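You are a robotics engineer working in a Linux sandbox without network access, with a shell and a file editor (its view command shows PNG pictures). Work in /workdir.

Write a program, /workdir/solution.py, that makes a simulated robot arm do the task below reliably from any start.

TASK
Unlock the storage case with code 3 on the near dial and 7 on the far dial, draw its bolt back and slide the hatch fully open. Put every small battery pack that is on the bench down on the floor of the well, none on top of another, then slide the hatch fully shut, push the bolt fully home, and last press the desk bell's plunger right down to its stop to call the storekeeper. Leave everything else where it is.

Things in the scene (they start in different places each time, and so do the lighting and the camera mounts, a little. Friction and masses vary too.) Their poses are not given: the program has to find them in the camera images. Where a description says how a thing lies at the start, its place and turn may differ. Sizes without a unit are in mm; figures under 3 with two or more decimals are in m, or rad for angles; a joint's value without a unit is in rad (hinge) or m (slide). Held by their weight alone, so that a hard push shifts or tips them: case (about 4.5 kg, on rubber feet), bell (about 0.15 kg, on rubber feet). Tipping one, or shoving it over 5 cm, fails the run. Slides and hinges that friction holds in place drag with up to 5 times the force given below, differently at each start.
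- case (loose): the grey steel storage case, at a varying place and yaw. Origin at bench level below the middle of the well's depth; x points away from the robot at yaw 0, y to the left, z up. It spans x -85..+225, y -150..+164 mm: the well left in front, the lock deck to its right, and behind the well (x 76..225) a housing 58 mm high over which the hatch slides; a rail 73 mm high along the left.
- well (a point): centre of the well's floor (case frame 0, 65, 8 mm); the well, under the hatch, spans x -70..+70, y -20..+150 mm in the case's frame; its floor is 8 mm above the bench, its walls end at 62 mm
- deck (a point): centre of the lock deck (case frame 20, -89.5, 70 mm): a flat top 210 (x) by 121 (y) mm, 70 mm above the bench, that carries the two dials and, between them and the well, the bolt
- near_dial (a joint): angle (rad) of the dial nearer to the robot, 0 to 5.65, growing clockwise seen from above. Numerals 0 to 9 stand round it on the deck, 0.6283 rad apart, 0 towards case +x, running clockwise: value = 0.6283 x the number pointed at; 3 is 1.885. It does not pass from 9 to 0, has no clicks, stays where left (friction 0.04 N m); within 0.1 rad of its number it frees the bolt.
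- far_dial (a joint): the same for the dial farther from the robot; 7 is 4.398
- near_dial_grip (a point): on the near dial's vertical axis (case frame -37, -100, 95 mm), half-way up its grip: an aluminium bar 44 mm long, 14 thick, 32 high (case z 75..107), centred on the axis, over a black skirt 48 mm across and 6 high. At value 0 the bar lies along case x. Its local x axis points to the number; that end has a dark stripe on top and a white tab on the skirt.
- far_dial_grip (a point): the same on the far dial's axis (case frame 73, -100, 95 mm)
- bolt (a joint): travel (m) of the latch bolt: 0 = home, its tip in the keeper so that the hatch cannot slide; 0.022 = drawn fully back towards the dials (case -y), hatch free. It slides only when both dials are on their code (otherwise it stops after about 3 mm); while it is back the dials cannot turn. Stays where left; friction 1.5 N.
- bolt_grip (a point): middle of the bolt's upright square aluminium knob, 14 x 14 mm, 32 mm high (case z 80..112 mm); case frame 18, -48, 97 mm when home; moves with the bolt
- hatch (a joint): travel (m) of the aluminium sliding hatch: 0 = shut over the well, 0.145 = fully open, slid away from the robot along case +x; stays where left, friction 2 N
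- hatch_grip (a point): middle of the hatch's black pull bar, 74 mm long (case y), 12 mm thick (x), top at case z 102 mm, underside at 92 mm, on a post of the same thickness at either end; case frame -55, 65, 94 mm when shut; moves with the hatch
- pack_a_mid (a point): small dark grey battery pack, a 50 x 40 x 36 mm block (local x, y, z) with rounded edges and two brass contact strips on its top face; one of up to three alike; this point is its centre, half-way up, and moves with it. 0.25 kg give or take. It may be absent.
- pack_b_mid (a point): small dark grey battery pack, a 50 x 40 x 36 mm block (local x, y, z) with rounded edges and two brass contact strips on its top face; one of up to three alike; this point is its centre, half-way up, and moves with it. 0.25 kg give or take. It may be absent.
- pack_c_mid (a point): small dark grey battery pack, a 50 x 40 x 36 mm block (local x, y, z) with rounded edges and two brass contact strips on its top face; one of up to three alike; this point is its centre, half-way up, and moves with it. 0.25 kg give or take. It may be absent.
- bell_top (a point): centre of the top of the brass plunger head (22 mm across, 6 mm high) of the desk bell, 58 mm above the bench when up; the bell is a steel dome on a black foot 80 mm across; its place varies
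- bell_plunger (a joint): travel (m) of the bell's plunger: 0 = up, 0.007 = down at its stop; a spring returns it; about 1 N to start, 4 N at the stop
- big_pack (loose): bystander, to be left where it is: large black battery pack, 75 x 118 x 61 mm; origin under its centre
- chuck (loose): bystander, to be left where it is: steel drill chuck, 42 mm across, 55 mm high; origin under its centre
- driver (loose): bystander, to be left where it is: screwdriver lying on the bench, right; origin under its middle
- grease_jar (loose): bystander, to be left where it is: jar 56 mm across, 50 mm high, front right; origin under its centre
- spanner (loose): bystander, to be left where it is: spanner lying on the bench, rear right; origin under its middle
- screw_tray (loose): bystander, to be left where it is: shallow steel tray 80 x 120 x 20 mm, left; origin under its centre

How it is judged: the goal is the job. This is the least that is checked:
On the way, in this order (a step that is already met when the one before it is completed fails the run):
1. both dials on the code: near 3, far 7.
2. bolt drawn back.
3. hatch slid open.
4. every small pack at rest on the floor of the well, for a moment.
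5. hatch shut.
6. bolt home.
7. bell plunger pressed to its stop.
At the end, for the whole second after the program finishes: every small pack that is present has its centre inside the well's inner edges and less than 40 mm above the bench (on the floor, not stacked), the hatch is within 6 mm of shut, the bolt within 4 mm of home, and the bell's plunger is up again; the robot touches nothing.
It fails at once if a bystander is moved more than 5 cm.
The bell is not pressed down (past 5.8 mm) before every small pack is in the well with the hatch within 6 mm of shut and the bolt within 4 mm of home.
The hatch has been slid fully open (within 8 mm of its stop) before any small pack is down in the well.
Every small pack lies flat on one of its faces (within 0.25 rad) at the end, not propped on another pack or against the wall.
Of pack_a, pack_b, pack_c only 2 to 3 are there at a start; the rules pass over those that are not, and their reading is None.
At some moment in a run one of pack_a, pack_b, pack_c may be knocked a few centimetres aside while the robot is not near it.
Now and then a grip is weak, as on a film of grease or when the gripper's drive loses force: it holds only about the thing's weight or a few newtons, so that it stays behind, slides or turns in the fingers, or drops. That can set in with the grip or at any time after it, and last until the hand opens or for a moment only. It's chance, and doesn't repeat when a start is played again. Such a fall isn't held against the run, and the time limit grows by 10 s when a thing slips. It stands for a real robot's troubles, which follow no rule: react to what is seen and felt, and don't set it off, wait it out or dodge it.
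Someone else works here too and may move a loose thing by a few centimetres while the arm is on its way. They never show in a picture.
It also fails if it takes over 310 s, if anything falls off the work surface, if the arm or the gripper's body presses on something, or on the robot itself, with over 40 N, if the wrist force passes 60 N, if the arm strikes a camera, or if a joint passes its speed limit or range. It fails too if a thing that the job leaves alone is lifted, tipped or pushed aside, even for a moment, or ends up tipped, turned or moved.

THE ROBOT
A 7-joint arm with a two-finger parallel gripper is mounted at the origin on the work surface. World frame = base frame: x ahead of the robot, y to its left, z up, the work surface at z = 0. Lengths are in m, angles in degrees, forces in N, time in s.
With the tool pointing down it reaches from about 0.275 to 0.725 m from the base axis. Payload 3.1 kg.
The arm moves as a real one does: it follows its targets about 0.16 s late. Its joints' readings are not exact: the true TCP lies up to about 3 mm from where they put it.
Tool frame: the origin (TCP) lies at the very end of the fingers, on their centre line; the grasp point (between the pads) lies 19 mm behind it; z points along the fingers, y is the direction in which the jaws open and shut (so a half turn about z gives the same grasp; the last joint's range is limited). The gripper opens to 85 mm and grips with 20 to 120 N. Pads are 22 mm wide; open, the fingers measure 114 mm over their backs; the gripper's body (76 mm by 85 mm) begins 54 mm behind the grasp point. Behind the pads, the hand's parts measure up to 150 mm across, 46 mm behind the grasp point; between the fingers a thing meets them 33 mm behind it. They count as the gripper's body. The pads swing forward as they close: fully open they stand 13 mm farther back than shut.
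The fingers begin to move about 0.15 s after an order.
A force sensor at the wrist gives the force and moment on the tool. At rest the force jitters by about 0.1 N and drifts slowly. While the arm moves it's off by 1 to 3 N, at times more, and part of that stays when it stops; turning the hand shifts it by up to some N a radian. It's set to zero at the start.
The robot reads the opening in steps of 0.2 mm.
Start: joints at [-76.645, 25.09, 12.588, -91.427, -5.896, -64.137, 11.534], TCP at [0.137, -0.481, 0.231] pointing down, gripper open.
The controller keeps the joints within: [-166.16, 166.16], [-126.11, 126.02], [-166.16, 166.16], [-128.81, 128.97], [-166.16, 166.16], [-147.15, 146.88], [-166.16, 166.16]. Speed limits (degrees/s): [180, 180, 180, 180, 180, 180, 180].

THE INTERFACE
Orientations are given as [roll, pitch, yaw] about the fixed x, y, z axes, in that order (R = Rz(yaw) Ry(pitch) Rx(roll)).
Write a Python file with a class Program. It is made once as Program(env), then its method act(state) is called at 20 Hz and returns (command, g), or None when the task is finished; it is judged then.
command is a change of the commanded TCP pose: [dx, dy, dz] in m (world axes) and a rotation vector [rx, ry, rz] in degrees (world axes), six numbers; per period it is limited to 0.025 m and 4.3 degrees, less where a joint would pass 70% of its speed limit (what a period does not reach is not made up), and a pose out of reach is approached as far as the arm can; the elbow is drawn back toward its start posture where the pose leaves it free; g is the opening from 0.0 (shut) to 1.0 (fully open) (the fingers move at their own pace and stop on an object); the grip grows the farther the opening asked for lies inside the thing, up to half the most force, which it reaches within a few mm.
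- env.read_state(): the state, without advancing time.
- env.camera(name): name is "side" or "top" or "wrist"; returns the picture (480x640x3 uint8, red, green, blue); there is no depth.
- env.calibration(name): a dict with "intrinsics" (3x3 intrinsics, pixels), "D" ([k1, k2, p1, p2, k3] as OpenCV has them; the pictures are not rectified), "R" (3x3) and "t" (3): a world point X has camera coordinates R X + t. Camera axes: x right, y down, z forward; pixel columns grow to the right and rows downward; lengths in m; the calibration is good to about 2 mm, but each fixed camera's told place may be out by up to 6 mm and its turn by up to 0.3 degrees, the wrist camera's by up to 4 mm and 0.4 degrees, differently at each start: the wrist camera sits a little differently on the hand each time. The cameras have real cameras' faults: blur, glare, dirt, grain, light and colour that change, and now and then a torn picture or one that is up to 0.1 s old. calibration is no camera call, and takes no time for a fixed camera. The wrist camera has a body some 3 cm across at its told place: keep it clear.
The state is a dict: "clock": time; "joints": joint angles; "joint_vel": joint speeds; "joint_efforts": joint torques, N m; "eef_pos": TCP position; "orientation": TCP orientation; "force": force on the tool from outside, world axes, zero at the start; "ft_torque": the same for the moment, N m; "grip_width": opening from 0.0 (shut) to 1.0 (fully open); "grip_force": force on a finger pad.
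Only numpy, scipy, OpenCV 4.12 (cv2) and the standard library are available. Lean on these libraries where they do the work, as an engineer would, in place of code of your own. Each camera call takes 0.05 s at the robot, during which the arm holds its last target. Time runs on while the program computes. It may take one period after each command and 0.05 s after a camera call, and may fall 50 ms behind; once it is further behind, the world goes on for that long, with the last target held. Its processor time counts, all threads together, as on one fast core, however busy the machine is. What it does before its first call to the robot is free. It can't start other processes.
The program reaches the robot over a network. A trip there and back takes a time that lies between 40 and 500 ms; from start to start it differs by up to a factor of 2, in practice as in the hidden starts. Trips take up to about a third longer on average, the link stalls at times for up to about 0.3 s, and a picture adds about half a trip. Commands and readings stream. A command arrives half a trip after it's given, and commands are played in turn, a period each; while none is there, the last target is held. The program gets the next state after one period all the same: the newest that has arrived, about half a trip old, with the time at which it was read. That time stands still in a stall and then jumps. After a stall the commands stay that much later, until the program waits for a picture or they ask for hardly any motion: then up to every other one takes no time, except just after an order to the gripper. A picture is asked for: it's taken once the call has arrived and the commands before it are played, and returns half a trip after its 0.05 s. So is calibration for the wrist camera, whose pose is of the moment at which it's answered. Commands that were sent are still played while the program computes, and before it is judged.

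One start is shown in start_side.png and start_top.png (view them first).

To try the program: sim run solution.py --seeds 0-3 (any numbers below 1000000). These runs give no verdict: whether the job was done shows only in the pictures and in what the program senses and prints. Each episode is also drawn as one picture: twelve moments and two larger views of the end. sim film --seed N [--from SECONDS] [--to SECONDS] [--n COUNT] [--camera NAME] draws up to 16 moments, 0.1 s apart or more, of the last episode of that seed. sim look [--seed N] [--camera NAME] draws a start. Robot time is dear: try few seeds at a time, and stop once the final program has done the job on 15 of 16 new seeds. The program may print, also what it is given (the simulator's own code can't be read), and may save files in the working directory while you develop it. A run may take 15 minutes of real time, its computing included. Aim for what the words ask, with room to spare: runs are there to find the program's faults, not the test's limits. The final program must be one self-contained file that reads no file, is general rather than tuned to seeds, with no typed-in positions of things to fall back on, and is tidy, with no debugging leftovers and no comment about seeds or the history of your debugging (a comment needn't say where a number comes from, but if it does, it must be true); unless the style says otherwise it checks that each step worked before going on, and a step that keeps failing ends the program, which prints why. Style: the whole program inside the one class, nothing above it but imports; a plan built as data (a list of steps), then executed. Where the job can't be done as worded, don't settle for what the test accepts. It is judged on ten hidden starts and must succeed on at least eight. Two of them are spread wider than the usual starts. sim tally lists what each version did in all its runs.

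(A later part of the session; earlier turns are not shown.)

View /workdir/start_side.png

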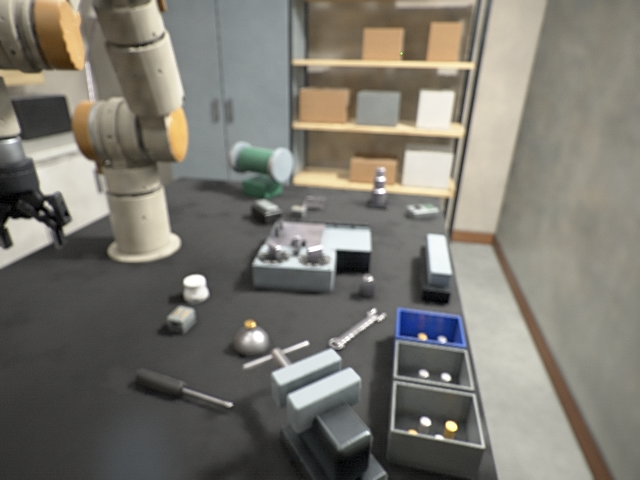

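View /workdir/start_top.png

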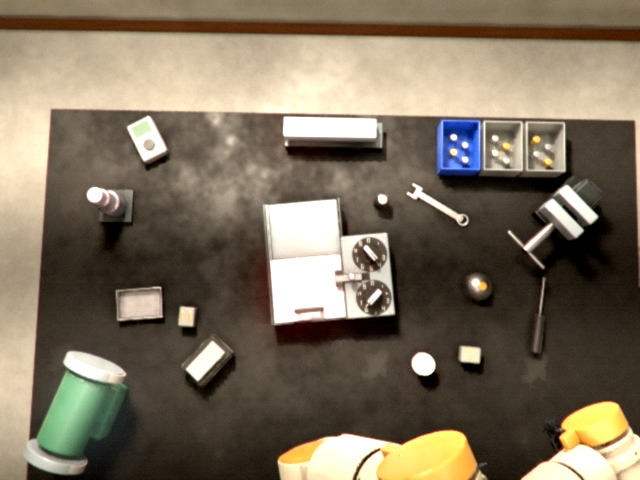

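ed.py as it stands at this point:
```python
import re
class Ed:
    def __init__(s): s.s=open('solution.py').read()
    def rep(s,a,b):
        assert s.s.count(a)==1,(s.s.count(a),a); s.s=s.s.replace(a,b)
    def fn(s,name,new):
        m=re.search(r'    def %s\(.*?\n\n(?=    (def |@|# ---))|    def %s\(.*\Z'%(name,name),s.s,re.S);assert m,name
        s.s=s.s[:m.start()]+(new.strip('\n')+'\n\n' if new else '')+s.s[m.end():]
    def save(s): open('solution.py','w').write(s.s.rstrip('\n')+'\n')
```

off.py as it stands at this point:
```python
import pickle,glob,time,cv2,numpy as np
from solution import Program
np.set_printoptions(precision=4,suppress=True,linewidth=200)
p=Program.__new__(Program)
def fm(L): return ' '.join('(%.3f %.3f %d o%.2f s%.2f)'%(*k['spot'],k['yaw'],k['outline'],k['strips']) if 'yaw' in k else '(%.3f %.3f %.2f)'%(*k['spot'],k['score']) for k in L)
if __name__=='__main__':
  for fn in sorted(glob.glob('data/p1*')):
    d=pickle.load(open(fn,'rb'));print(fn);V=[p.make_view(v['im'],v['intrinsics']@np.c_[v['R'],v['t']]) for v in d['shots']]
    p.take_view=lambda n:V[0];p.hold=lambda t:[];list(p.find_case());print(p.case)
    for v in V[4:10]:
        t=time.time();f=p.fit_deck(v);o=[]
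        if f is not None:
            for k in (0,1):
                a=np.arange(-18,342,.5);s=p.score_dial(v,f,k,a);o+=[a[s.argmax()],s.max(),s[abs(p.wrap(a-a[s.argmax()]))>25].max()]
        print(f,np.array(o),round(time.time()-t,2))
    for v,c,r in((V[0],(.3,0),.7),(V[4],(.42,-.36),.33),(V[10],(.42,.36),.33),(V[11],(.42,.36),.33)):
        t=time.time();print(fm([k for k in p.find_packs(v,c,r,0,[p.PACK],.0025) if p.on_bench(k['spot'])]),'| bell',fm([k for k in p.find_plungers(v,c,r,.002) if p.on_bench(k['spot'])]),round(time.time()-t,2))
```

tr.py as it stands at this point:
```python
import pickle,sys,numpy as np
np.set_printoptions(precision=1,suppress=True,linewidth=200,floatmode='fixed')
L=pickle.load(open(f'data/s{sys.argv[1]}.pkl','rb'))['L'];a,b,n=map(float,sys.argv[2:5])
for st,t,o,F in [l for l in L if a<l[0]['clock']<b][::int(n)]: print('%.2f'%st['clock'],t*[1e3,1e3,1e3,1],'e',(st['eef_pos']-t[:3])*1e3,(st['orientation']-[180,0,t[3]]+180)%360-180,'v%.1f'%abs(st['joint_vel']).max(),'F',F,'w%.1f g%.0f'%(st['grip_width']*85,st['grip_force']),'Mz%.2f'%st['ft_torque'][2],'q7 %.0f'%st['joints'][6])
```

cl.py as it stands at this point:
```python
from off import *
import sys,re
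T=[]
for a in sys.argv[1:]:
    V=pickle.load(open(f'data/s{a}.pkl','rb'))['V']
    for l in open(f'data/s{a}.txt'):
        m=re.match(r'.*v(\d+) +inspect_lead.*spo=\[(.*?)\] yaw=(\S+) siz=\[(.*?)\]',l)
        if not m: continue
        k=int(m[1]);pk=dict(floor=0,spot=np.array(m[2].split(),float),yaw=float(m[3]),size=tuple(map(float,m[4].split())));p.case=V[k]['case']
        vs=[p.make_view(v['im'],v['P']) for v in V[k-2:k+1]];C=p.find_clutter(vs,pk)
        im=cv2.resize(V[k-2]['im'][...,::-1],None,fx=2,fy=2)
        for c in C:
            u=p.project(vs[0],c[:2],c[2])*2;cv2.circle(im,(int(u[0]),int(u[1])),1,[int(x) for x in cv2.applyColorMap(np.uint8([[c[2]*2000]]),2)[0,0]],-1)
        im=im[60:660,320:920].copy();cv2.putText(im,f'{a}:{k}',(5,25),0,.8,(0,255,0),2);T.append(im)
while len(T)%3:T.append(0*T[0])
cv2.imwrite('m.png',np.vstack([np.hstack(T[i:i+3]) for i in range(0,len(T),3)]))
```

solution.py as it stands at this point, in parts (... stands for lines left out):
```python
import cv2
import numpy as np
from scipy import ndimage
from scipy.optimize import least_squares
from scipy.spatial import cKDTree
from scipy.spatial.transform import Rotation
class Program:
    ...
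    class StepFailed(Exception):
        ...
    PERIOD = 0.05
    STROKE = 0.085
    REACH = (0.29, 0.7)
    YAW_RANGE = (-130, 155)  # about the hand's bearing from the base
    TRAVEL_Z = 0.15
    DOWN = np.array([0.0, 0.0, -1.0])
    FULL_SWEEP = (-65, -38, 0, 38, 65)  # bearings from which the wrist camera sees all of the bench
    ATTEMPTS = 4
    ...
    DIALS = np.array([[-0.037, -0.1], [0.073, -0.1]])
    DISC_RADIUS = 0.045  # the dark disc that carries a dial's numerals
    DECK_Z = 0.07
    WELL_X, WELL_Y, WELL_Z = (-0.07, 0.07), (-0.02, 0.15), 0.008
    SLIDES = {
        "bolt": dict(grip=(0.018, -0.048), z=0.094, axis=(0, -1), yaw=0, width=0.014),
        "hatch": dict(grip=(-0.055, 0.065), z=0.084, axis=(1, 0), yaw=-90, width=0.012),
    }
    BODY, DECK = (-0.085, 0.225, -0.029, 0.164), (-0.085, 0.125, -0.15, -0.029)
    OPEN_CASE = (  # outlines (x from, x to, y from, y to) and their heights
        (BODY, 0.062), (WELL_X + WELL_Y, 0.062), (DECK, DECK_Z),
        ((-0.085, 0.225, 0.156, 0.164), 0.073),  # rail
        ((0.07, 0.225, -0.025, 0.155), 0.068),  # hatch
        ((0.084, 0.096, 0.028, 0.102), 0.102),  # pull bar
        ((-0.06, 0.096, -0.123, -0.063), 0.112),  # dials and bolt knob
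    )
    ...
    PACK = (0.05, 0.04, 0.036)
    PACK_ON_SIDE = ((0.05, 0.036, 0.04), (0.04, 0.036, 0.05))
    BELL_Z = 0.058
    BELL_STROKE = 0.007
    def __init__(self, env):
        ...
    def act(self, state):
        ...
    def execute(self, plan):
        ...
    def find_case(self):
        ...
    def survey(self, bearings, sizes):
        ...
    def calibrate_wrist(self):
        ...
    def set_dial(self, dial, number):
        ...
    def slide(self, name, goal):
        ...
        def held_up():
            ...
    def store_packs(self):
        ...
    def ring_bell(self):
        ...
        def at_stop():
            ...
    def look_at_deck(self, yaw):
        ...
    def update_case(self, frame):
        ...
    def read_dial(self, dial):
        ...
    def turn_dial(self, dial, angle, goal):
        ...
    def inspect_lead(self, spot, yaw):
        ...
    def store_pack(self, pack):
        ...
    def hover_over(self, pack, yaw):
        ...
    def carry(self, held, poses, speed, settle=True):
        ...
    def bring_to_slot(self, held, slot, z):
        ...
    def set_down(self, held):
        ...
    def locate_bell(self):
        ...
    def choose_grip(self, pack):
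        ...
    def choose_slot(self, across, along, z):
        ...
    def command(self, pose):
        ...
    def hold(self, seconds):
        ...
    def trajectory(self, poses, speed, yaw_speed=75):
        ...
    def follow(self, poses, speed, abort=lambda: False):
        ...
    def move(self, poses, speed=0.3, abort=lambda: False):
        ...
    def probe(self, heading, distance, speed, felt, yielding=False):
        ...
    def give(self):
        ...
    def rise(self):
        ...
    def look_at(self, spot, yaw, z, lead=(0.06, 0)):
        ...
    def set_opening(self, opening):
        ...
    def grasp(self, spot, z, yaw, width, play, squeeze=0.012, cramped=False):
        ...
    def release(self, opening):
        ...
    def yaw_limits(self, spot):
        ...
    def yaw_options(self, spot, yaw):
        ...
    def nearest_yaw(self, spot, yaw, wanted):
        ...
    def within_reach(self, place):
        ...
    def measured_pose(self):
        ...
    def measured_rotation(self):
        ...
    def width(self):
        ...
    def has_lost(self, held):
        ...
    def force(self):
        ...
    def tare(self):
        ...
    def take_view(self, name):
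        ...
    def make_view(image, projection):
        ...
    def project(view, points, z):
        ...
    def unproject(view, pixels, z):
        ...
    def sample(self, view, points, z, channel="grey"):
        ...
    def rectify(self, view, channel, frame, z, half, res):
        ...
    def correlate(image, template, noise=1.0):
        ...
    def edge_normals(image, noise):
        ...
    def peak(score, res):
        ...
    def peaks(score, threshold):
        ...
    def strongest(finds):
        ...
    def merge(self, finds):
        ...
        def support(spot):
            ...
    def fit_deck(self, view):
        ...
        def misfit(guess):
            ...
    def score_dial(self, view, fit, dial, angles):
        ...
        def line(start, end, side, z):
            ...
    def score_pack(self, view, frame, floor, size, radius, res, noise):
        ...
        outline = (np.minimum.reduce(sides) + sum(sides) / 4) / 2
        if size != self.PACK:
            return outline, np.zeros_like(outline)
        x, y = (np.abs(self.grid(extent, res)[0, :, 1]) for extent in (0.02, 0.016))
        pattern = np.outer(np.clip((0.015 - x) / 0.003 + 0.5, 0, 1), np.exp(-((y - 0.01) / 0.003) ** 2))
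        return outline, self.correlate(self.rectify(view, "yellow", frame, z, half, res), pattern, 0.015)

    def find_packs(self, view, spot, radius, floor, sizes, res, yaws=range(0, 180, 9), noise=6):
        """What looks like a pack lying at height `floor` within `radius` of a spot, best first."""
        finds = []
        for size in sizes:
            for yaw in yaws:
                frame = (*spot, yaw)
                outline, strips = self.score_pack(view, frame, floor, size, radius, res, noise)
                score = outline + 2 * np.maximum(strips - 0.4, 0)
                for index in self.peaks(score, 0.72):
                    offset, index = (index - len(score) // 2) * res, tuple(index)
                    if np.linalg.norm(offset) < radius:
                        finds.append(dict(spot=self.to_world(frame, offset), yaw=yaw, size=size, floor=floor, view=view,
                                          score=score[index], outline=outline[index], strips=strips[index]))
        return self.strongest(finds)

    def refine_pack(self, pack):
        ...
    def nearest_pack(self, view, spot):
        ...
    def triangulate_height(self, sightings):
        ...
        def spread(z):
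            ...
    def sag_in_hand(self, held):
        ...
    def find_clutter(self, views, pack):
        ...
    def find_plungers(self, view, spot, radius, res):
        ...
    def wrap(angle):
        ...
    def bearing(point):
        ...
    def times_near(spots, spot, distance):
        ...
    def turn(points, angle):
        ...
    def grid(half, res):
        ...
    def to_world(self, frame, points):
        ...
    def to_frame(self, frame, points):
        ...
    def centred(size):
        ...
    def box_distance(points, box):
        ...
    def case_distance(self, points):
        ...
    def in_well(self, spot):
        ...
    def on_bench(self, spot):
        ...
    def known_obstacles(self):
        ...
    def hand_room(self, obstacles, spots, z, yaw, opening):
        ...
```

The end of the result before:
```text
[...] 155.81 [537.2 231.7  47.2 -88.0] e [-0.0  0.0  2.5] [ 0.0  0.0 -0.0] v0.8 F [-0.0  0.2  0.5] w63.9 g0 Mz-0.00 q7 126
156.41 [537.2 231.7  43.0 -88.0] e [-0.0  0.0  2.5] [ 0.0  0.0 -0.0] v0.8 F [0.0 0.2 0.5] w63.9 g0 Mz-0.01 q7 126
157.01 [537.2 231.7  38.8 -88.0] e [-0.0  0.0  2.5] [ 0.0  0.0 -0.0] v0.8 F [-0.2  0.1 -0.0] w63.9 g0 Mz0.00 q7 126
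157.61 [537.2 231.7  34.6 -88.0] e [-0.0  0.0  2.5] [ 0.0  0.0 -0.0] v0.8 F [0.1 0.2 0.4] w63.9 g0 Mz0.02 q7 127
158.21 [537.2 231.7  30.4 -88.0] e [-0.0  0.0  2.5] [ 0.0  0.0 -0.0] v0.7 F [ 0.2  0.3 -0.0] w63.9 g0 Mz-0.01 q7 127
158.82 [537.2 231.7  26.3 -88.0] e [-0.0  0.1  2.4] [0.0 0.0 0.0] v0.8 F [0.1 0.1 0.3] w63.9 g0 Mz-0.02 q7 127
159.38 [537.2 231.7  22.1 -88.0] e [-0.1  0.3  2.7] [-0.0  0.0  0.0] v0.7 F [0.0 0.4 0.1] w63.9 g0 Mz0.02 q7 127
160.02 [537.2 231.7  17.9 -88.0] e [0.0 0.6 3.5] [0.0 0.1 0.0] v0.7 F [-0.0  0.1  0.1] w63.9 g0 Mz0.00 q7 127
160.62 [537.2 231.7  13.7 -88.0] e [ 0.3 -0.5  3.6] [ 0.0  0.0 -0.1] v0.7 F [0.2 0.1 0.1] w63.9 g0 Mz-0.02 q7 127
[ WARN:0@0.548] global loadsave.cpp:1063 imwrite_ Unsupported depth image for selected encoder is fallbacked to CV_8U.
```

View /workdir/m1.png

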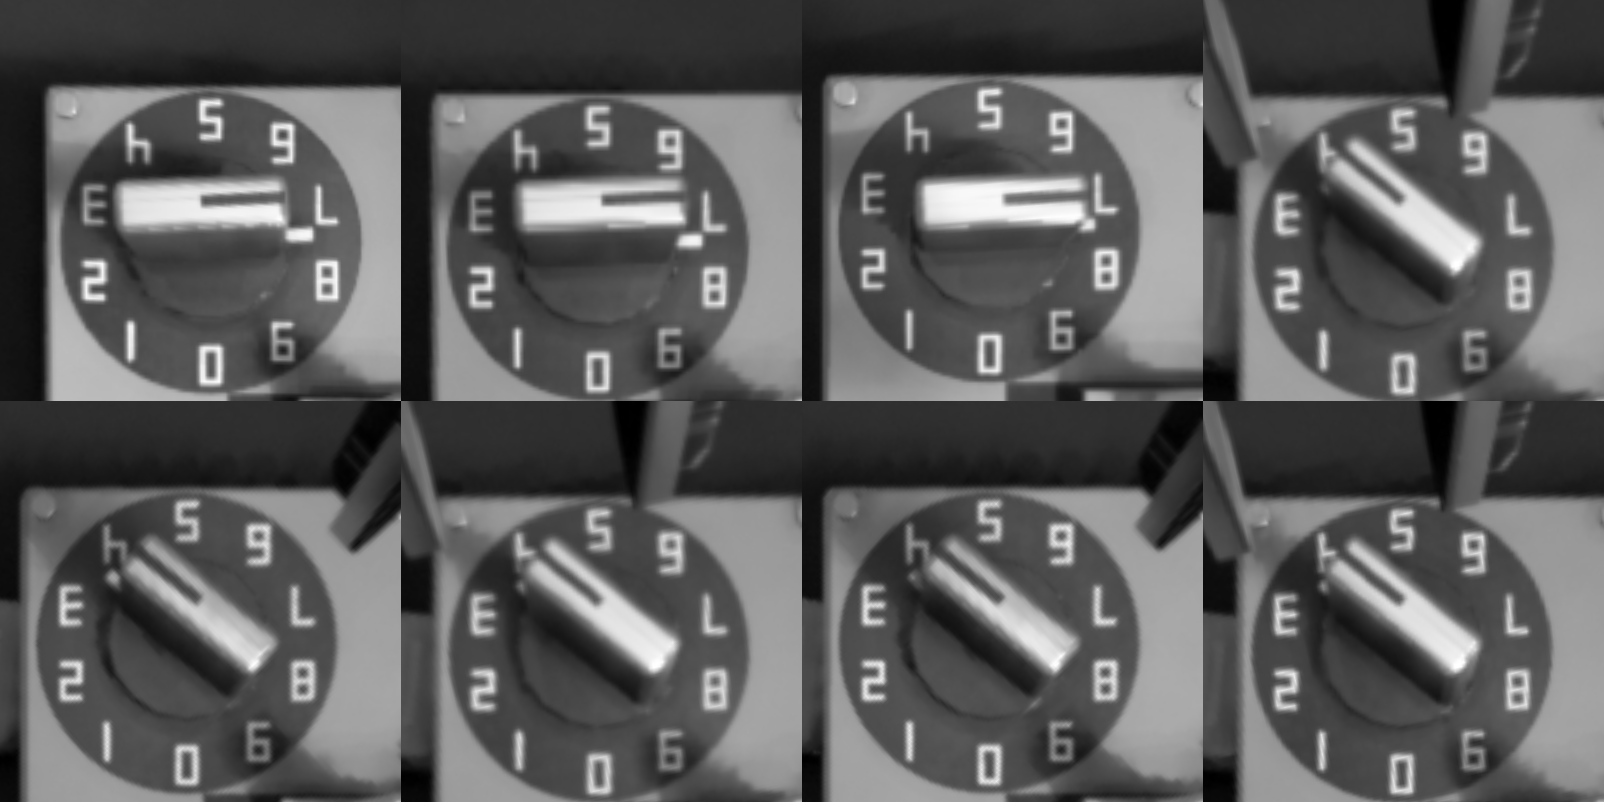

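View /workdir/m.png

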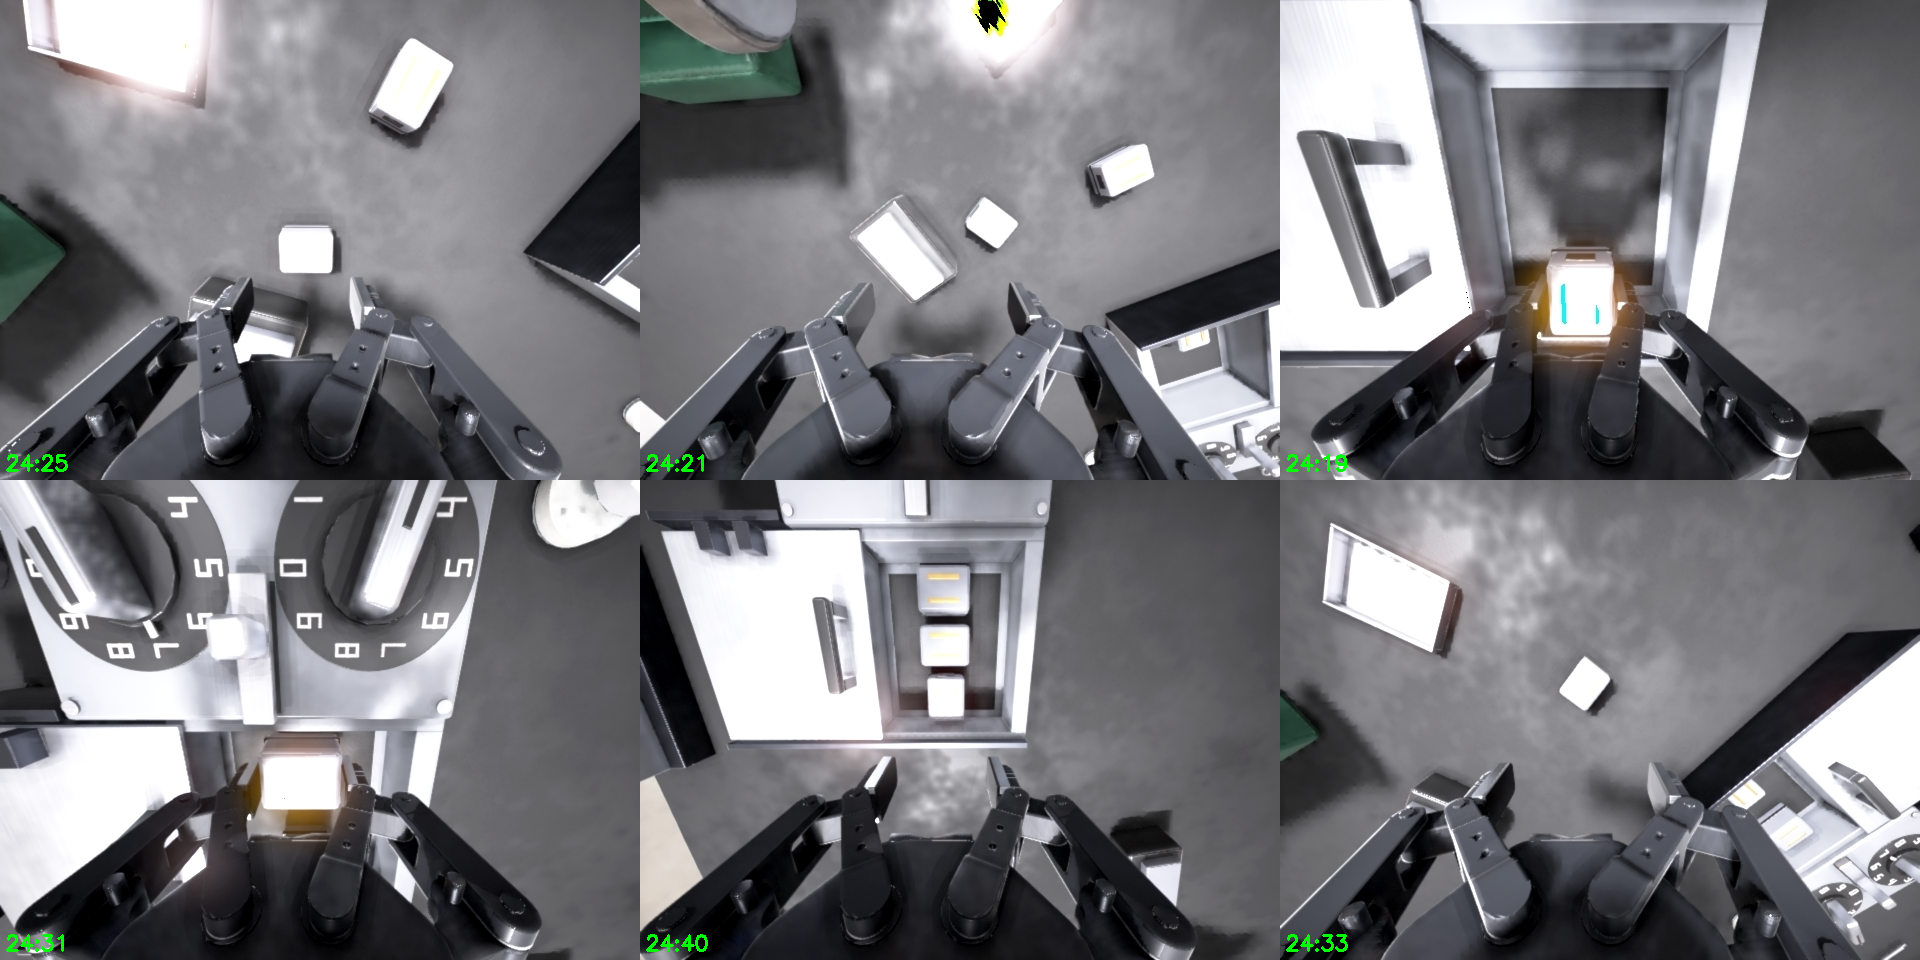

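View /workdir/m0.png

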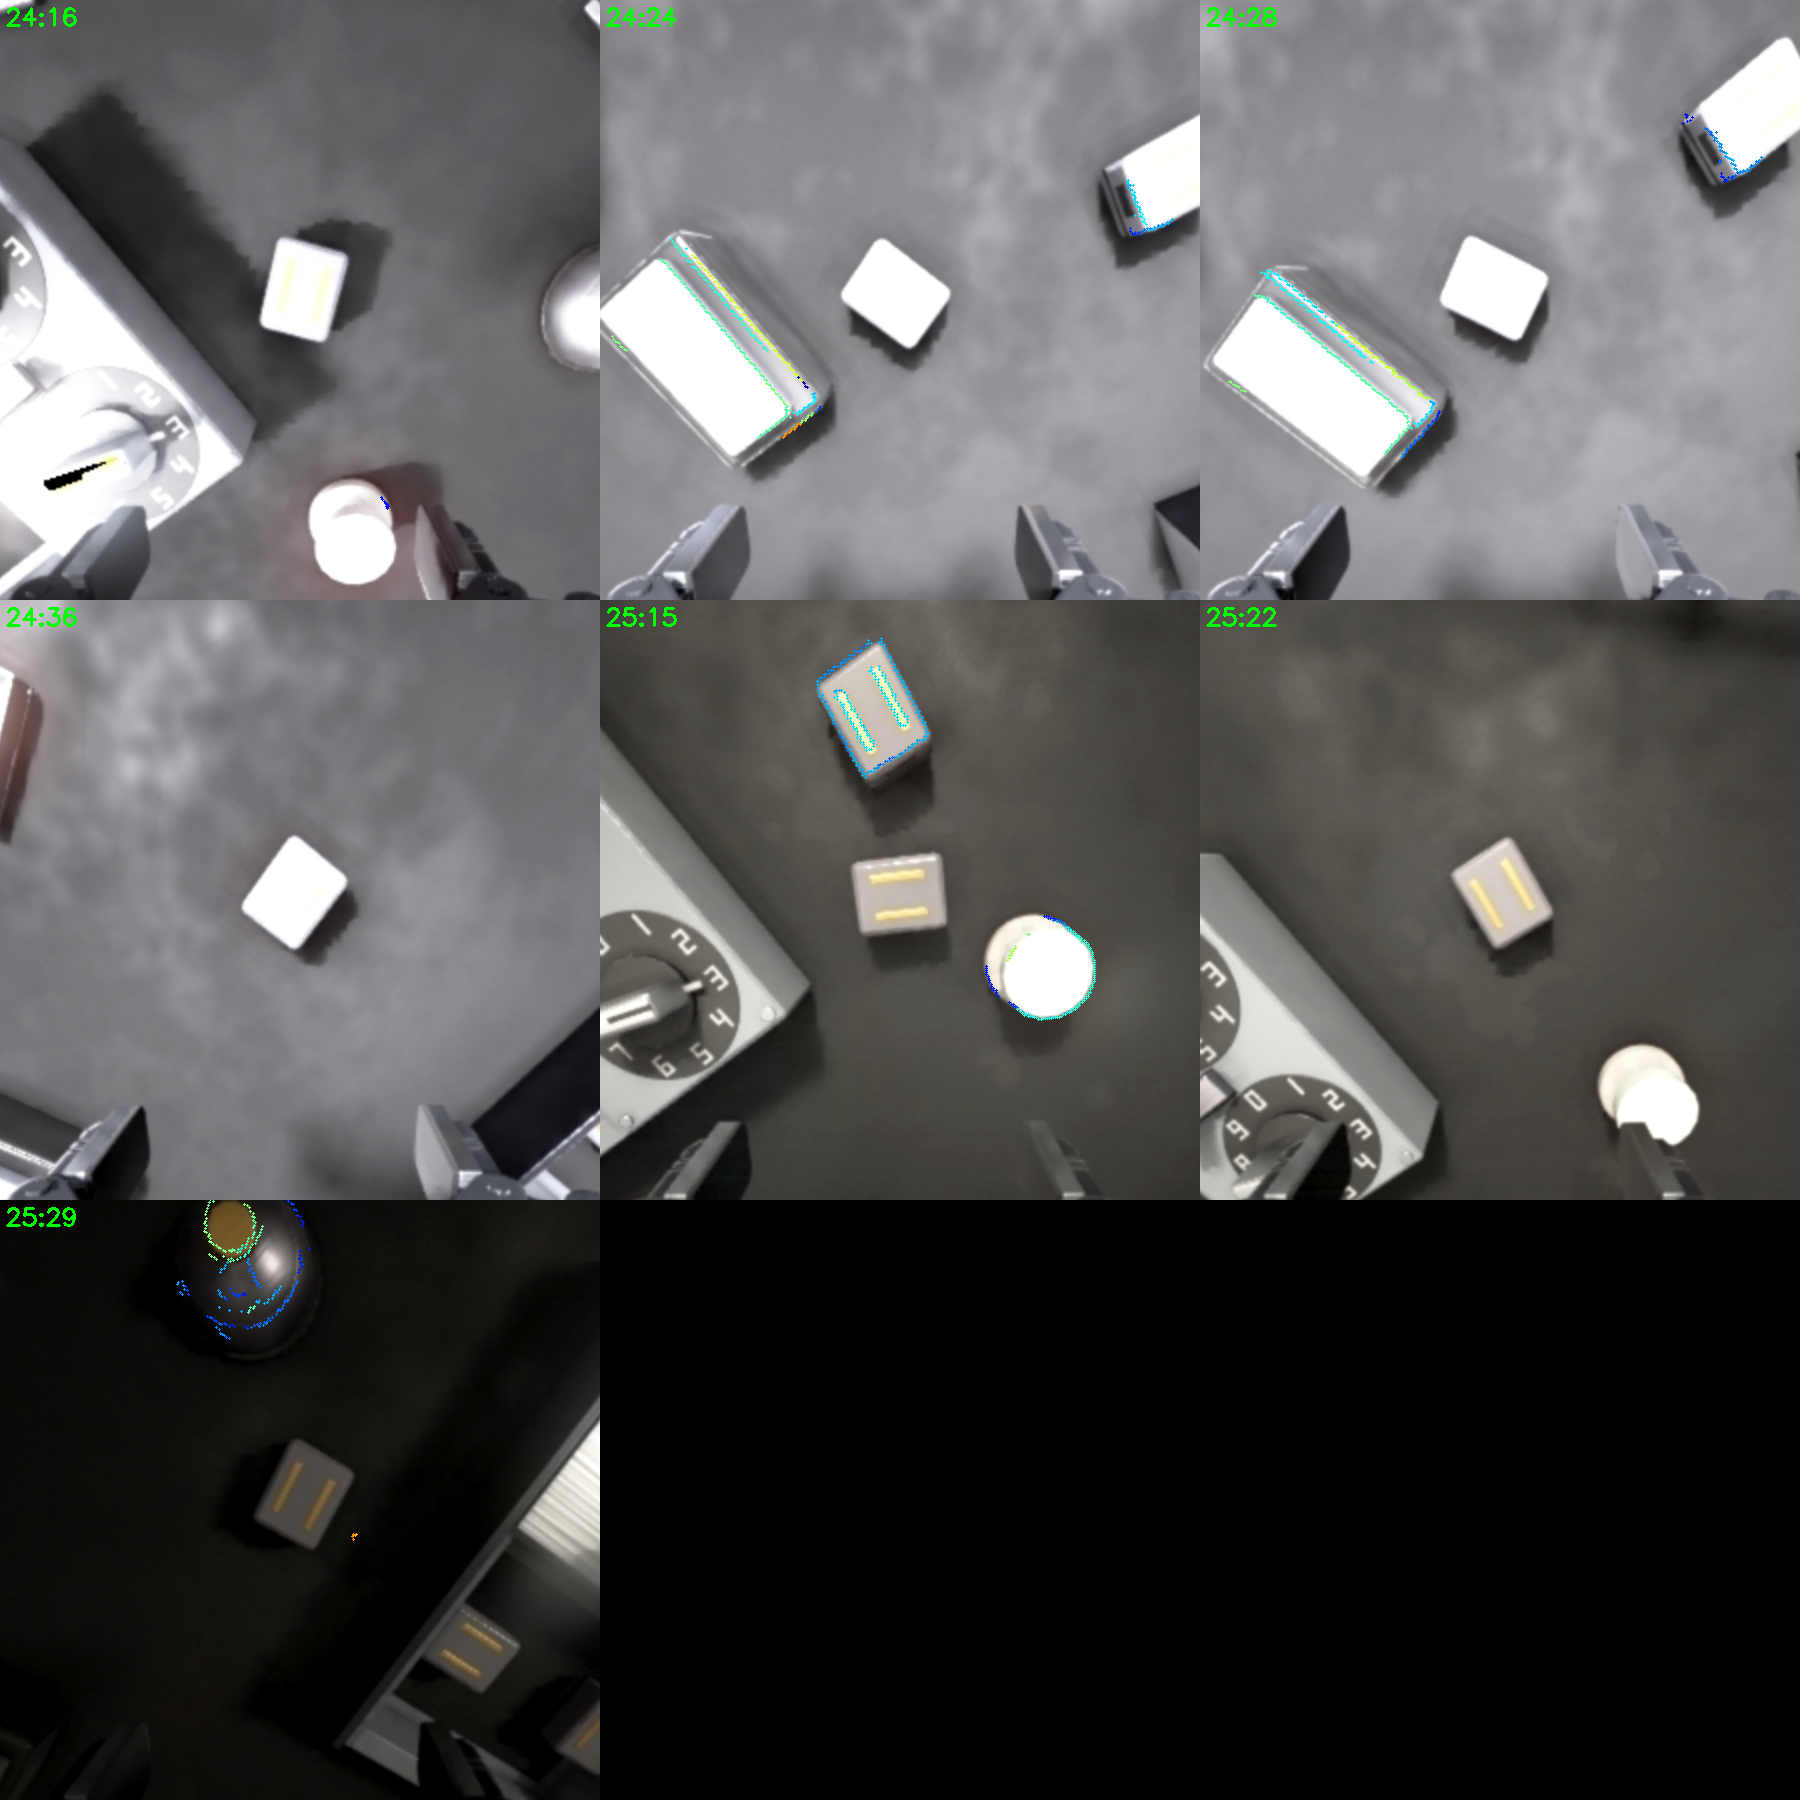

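```bash
cd /workdir; python3 - <<'E'
from ed import Ed
e=Ed()
e.rep("yaws=range(0, 180, 9), noise=6):","yaws=range(0, 180, 9), noise=6, least=0.72):")
e.rep("self.peaks(score, 0.72)","self.peaks(score, least)")
e.save()
E
cat > off4.py <<'E'
from off import *
import re
for a in (1,2,24,25,37,9,11,18):
    V=pickle.load(open(f'data/s{a}.pkl','rb'))['V']
    for l in open(f'data/s{a}.txt'):
        m=re.match(r'.*v(\d+) +inspect_lead.*spo=\[(.*?)\] yaw=(\S+) ',l)
        if m: spot=np.array(m[2].split(),float);yaw=float(m[3])
        m=re.match(r'.*v(\d+) +(FAIL )?hover_over',l)
        if m:
            v=V[int(m[1])];v=p.make_view(v['im'],v['P']);f=lambda s:max([k['score'] for k in p.find_packs(v,s,.004,0,[p.PACK],.001,[yaw],least=0)]+[0])
            print(a,'hover %.2f'%f(spot),'displaced max %.2f'%max(f(spot+p.turn((r,0),yaw+t)) for t in range(0,360,15) for r in (.015,.02,.03,.04)))
        m=re.match(r'.*v(\d+) +sag_in',l)
        if m:
            w=V[int(m[1])];v=p.make_view(w['im'],w['P']);h=w['pose'];F=p.find_packs(v,h[:2],.016,h[2]-.013,[p.PACK],.0007,(h[3],h[3]+90),least=.3)
            print(a,'   hand',[(p.turn(k['spot']-h[:2],-h[3])*1e3,'%.2f %.2f'%(k['outline'],k['strips'])) for k in F])
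E
python3 off4.py; python3 tr.py 25 192 196.3 2; python3 tr.py 24 27 33 5
```

```text
1 hover 1.56 displaced max 0.17
1 hover 2.03 displaced max 0.51
1 hover 1.95 displaced max 0.46
1    hand [(array([ 0.7, -0.7]), '0.27 0.98')]
2 hover 2.05 displaced max 0.21
2    hand [(array([0.7, 0. ]), '0.46 0.88')]
2 hover 1.92 displaced max 0.23
2 hover 1.81 displaced max 0.16
2 hover 1.96 displaced max 0.25
2    hand [(array([ 1.4, -0. ]), '0.29 0.91')]
24 hover 0.97 displaced max 0.22
24    hand [(array([ 0.7, -0.7]), '0.92 -0.65')]
24 hover 0.47 displaced max 0.13
24 hover 0.41 displaced max 0.13
24    hand [(array([ 0.7, -1.4]), '0.85 0.01')]
24 hover 0.90 displaced max 0.15
24    hand [(array([ 0.7, -0.7]), '0.50 -0.03')]
25 hover 2.09 displaced max 0.56
25    hand [(array([ 0.7, -0.7]), '0.35 0.96')]
25 hover 2.02 displaced max 0.61
25    hand [(array([ 0.7, -0.7]), '0.31 0.99')]
25 hover 1.97 displaced max 0.62
25    hand [(array([ 0.7, -2.1]), '0.44 0.91')]
37    hand [(array([0. , 0.7]), '0.92 -0.54')]
37    hand [(array([-0. ,  0.7]), '0.81 -0.21')]
9    hand [(array([ 0.7, -0.7]), '0.70 0.86')]
9    hand [(array([ 0. , -0.7]), '0.57 0.94')]
11    hand [(array([-0. , -0.7]), '0.31 0.97')]
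11    hand [(array([ 0.7, -1.4]), '0.40 0.94')]
11    hand [(array([0. , 0.7]), '0.18 0.98')]
18    hand [(array([ 2.1, -0. ]), '0.36 0.94')]
18    hand [(array([0.7, 0. ]), '0.42 0.95')]
18    hand [(array([1.4, 0. ]), '0.15 0.97')]
192.02 [474.3  48.1  85.8 -92.3] e [23.0 -0.8  0.9] [-0.0 -0.0 -0.0] v8.9 F [  1.8  -4.5 -35.5] w10.4 g58 Mz-0.03 q7 112
192.12 [469.3  48.3  85.6 -92.3] e [22.8 -0.7  1.0] [ 0.0 -0.0 -0.0] v8.8 F [  1.8  -4.5 -34.8] w10.4 g58 Mz-0.05 q7 112
192.22 [464.4  48.4  85.4 -92.3] e [23.4 -0.6  1.1] [ 0.0  0.0 -0.0] v8.7 F [  1.9  -4.2 -34.6] w10.4 g59 Mz-0.04 q7 112
192.32 [459.9  48.6  85.3 -92.3] e [23.0 -0.5  1.1] [0.0 0.0 0.0] v8.6 F [  2.2  -4.0 -34.1] w10.4 g59 Mz-0.05 q7 111
192.43 [457.5  48.6  85.1 -92.3] e [20.2 -0.3  1.1] [0.1 0.0 0.0] v8.6 F [  1.8  -3.7 -32.9] w10.4 g59 Mz-0.04 q7 111
192.52 [457.0  48.6  84.9 -92.3] e [16.2 -0.1  1.1] [0.1 0.0 0.0] v8.6 F [  2.0  -3.2 -32.6] w10.4 g59 Mz-0.03 q7 111
192.62 [457.0  48.6  84.7 -92.3] e [10.9  0.2  1.1] [0.1 0.0 0.0] v8.5 F [  2.1  -2.5 -31.7] w10.4 g59 Mz-0.05 q7 111
192.72 [457.0  48.5  84.5 -92.3] e [6.5 0.4 1.2] [0.1 0.0 0.0] v7.7 F [  1.9  -2.5 -31.3] w10.4 g59 Mz-0.04 q7 111
192.82 [457.0  48.5  84.4 -92.3] e [2.4 0.6 1.2] [0.0 0.0 0.0] v4.4 F [  1.6  -1.6 -30.9] w10.4 g59 Mz-0.04 q7 111
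192.92 [457.0  48.5  84.2 -92.3] e [0.9 0.6 1.2] [0.1 0.0 0.0] v1.3 F [  1.9  -1.1 -30.3] w10.4 g59 Mz-0.04 q7 111
193.02 [456.9  48.5  84.0 -92.3] e [0.7 0.7 1.2] [0.1 0.0 0.0] v0.6 F [  1.7  -0.5 -29.8] w10.4 g59 Mz-0.03 q7 111
193.12 [456.7  48.5  83.8 -92.3] e [1.0 0.6 1.4] [0.1 0.1 0.0] v0.5 F [  1.7   0.5 -29.9] w10.4 g59 Mz-0.02 q7 111
193.22 [456.4  48.5  83.6 -92.3] e [1.3 0.5 1.7] [0.1 0.1 0.0] v0.6 F [  1.8   1.0 -30.1] w10.4 g59 Mz-0.04 q7 111
193.32 [456.0  48.6  83.5 -92.3] e [1.7 0.5 1.9] [0.2 0.1 0.0] v0.6 F [  1.9   1.6 -30.1] w10.4 g59 Mz-0.01 q7 111
193.43 [455.6  48.6  83.3 -92.3] e [2.1 0.4 2.1] [0.2 0.1 0.0] v0.6 F [  1.8   2.0 -30.1] w10.4 g59 Mz-0.02 q7 111
193.53 [455.2  48.6  83.1 -92.3] e [2.5 0.2 2.3] [0.2 0.1 0.0] v0.7 F [  1.8   1.9 -29.7] w10.4 g59 Mz0.00 q7 111
193.62 [454.8  48.7  82.9 -92.3] e [2.9 0.3 2.4] [0.2 0.1 0.0] v0.9 F [  1.7   2.9 -29.0] w10.4 g59 Mz-0.00 q7 111
193.72 [454.4  48.7  82.8 -92.3] e [3.2 0.4 2.0] [0.2 0.1 0.0] v1.1 F [  1.6   3.6 -23.8] w10.4 g60 Mz-0.01 q7 111
193.82 [454.0  48.8  82.7 -92.3] e [3.5 0.3 2.0] [0.2 0.1 0.0] v0.8 F [  2.1   4.5 -16.8] w10.4 g61 Mz-0.01 q7 111
193.93 [453.6  48.9  82.6 -92.3] e [3.8 0.3 2.0] [0.3 0.1 0.0] v0.7 F [  2.0   5.1 -10.1] w10.4 g62 Mz-0.01 q7 111
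194.02 [453.2  49.0  82.5 -92.3] e [4.1 0.2 2.0] [0.3 0.1 0.0] v0.7 F [ 2.2  5.1 -8.4] w10.4 g62 Mz-0.03 q7 111
194.12 [452.8  49.0  82.5 -92.3] e [4.2 0.1 2.0] [0.3 0.1 0.0] v0.7 F [ 2.1  5.0 -6.3] w10.4 g62 Mz-0.02 q7 111
194.22 [452.5  49.1  82.5 -92.3] e [4.4 0.1 2.0] [0.3 0.1 0.0] v0.6 F [ 2.3  5.0 -4.5] w10.4 g62 Mz-0.02 q7 111
194.32 [452.1  49.2  82.5 -92.3] e [4.6 0.0 2.0] [0.4 0.0 0.0] v0.7 F [ 2.0  4.9 -2.4] w10.4 g63 Mz-0.02 q7 111
194.43 [451.7  49.3  82.4 -92.3] e [ 4.7 -0.0  2.0] [0.4 0.0 0.0] v0.6 F [ 2.0  5.0 -0.7] w10.4 g63 Mz-0.01 q7 111
194.52 [451.3  49.3  82.4 -92.3] e [ 4.9 -0.1  1.9] [0.4 0.0 0.0] v0.6 F [2.2 4.7 1.1] w10.4 g63 Mz-0.03 q7 111
194.62 [450.9  49.4  82.5 -92.3] e [ 5.0 -0.2  1.9] [0.4 0.0 0.0] v0.6 F [2.3 4.6 3.2] w10.4 g63 Mz-0.01 q7 111
194.72 [450.5  49.5  82.5 -92.3] e [ 5.1 -0.2  1.8] [0.4 0.0 0.0] v0.6 F [2.2 4.8 5.1] w10.4 g64 Mz-0.01 q7 111
194.82 [450.1  49.6  82.5 -92.3] e [ 5.2 -0.3  1.7] [0.4 0.0 0.0] v0.6 F [2.3 4.5 7.2] w10.4 g64 Mz-0.01 q7 111
194.92 [449.7  49.6  82.6 -92.3] e [ 5.5 -0.3  1.7] [0.4 0.0 0.0] v0.6 F [3.0 4.1 7.5] w10.4 g64 Mz-0.01 q7 111
195.02 [449.3  49.7  82.6 -92.3] e [ 5.9 -0.4  1.6] [0.5 0.0 0.0] v0.7 F [4.2 3.5 8.0] w10.4 g64 Mz-0.02 q7 111
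195.12 [448.9  49.7  82.7 -92.3] e [ 6.3 -0.4  1.5] [0.5 0.0 0.0] v0.7 F [5.2 2.9 8.4] w10.4 g64 Mz-0.02 q7 111
195.22 [448.5  49.8  82.7 -92.3] e [ 6.7 -0.5  1.5] [0.5 0.0 0.0] v0.6 F [6.5 2.8 8.8] w10.4 g64 Mz-0.02 q7 111
195.32 [448.3  49.8  82.8 -92.3] e [ 6.9 -0.5  1.4] [0.6 0.0 0.0] v0.7 F [7.5 2.5 9.6] w10.4 g64 Mz-0.01 q7 111
195.43 [448.3  49.8  82.8 -92.3] e [ 6.8 -0.5  1.4] [0.6 0.0 0.0] v0.7 F [8.5 2.0 9.9] w10.4 g64 Mz-0.04 q7 111
195.52 [448.3  49.8  82.8 -92.3] e [ 6.8 -0.5  1.4] [0.6 0.0 0.0] v0.6 F [ 9.7  1.6 10.2] w10.4 g64 Mz-0.00 q7 111
195.62 [448.3  49.8  82.8 -92.3] e [ 6.8 -0.5  1.4] [0.7 0.0 0.1] v0.6 F [10.6  1.3 11.1] w10.4 g64 Mz-0.03 q7 111
195.72 [448.3  49.8  82.8 -92.3] e [ 6.8 -0.5  1.4] [0.7 0.0 0.1] v0.4 F [11.6  1.0 11.3] w10.4 g64 Mz-0.03 q7 111
195.82 [448.3  49.8  82.8 -92.3] e [ 2.5 -0.9 -0.1] [ 0.2 -0.1 -0.0] v3.4 F [-2.3 -0.4 -0.2] w21.2 g0 Mz-0.01 q7 111
195.92 [448.3  49.8  82.8 -92.3] e [ 1.1 -1.0 -0.4] [ 0.1 -0.1 -0.0] v0.8 F [-0.5 -0.3  0.1] w31.8 g0 Mz-0.01 q7 111
196.03 [448.3  49.8  82.8 -92.3] e [ 0.8 -0.6 -0.6] [ 0.1 -0.0 -0.0] v0.4 F [-0.4 -0.3 -0.2] w32.1 g0 Mz-0.02 q7 111
196.12 [448.3  49.8  83.0 -92.3] e [ 0.7 -0.3 -0.9] [ 0.1 -0.0 -0.0] v0.4 F [-0.1 -0.0 -0.4] w32.1 g0 Mz0.00 q7 111
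196.22 [448.3  49.8  86.1 -92.3] e [ 0.5 -0.1 -3.9] [ 0.0  0.0 -0.0] v1.1 F [ 0.1 -0.0 -0.1] w32.1 g0 Mz-0.00 q7 110
27.04 [ 509.7 -161.1   85.0  -25.9] e [-0.2 -0.2  0.0] [-0.0  0.0 -0.0] v0.3 F [ 0.1  0.0 -0.2] w38.0 g0 Mz0.03 q7 23
27.29 [ 509.7 -161.1   85.0  -25.9] e [-0.6 -0.4 -0.2] [-0.1  0.0  0.0] v0.5 F [ 0.3  0.0 -0.2] w38.0 g0 Mz0.02 q7 23
27.54 [ 509.7 -161.1   85.0  -25.9] e [-0.9  0.0 -0.4] [-0.1  0.1  0.0] v2.0 F [0.5 1.5 1.2] w19.3 g1 Mz0.05 q7 23
27.79 [ 509.7 -161.1   85.0  -25.9] e [ 0.3  2.2 -0.3] [0.1 0.0 0.2] v0.2 F [1.5 7.8 8.4] w13.0 g47 Mz0.13 q7 23
28.04 [ 509.7 -160.9   85.0  -24.6] e [ 0.2  2.1 -0.2] [ 0.1  0.0 -1.1] v0.5 F [2.1 7.4 4.6] w13.0 g46 Mz0.12 q7 23
28.29 [ 509.8 -160.7   85.1  -14.7] e [ 0.1  1.8 -0.3] [  0.1   0.0 -10.9] v2.0 F [2.5 7.4 2.8] w13.0 g46 Mz0.07 q7 23
28.53 [ 509.8 -160.6   85.2   -3.6] e [ 0.5  2.0 -0.7] [  0.0   0.1 -17.6] v30.5 F [-6.1  5.0 21.4] w13.0 g49 Mz-0.13 q7 19
28.79 [ 509.6 -160.4   85.7    7.5] e [ 0.8  2.4 -1.3] [  0.1   0.2 -17.8] v37.6 F [-6.1  7.3 31.9] w13.0 g50 Mz-0.13 q7 10
29.04 [ 509.4 -160.1   86.1   18.7] e [ 1.0  2.9 -1.7] [  0.1   0.2 -17.8] v38.5 F [-3.9  7.9 27.5] w13.0 g50 Mz-0.12 q7 0
29.29 [ 509.3 -159.9   86.5   29.8] e [ 1.0  3.3 -2.0] [  0.2   0.1 -17.8] v39.0 F [-2.8  8.0 23.4] w13.0 g49 Mz-0.12 q7 -10
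29.54 [ 509.2 -159.6   86.8   40.9] e [ 0.9  3.7 -2.3] [  0.3   0.1 -17.8] v39.5 F [-3.1  9.4 20.3] w13.0 g49 Mz-0.10 q7 -19
29.79 [ 509.1 -159.3   87.1   52.1] e [ 0.7  4.0 -2.6] [  0.3  -0.0 -17.9] v39.9 F [-3.8 10.1 19.4] w13.0 g49 Mz-0.09 q7 -29
30.04 [ 509.0 -159.0   87.4   63.2] e [ 0.4  4.3 -2.9] [  0.4  -0.1 -17.9] v40.3 F [-5.8 10.4 19.4] w13.0 g49 Mz-0.09 q7 -39
30.29 [ 508.7 -158.7   87.7   71.7] e [ 0.2  4.4 -3.2] [  0.4  -0.2 -15.2] v40.7 F [-8.5 11.0 19.1] w13.0 g49 Mz-0.06 q7 -50
30.53 [ 508.5 -158.4   88.0   72.1] e [-0.1  4.4 -3.5] [ 0.4 -0.3 -5.2] v35.0 F [-9.8 10.9 18.8] w13.0 g49 Mz-0.08 q7 -59
30.78 [ 508.3 -158.2   88.1   72.1] e [-0.3  4.2 -3.6] [ 0.3 -0.3 -0.3] v7.8 F [-6.4 16.2 17.4] w13.0 g48 Mz-0.07 q7 -64
31.04 [ 508.3 -158.2   88.1   72.1] e [-0.6  4.3 -3.1] [ 0.3 -0.3  0.1] v5.4 F [  6.1  11.2 -12.8] w13.0 g45 Mz-0.04 q7 -65
31.28 [ 508.3 -158.2   88.1   72.1] e [-0.7 -0.7 -0.4] [ 0.0  0.0 -0.1] v4.5 F [ 0.5  0.5 -0.3] w35.9 g0 Mz0.12 q7 -66
31.54 [ 508.3 -158.2   89.3   72.1] e [ 0.1 -0.1 -1.2] [-0.0 -0.0 -0.0] v4.5 F [-0.1  0.5 -0.4] w36.1 g0 Mz0.11 q7 -67
31.79 [ 508.3 -158.2  111.6   72.1] e [  0.2   0.1 -23.5] [-0.0 -0.0  0.0] v4.1 F [ 0.1  0.2 -0.2] w36.1 g0 Mz0.11 q7 -68
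32.04 [ 508.3 -158.2  133.8   72.1] e [ -2.4   1.3 -41.7] [ 0.5 -0.1  0.0] v11.8 F [-0.3  0.6 -1.7] w36.1 g0 Mz0.12 q7 -69
32.29 [ 508.2 -158.7  135.5   70.1] e [  0.4  -0.0 -12.3] [-0.1  0.0  2.0] v13.0 F [ 0.4 -0.2  0.3] w36.1 g0 Mz0.12 q7 -70
32.53 [ 507.6 -162.7  139.4   54.5] e [ 0.9  4.6 -4.8] [-0.0 -0.0 17.5] v3.8 F [-0.0  0.2 -0.2] w36.1 g0 Mz0.12 q7 -71
32.79 [ 507.0 -167.2  143.8   36.8] e [ 2.0  6.6 -3.8] [-0.3 -0.0 27.3] v47.9 F [-0.3  0.6  0.6] w36.1 g0 Mz0.12 q7 -65
```

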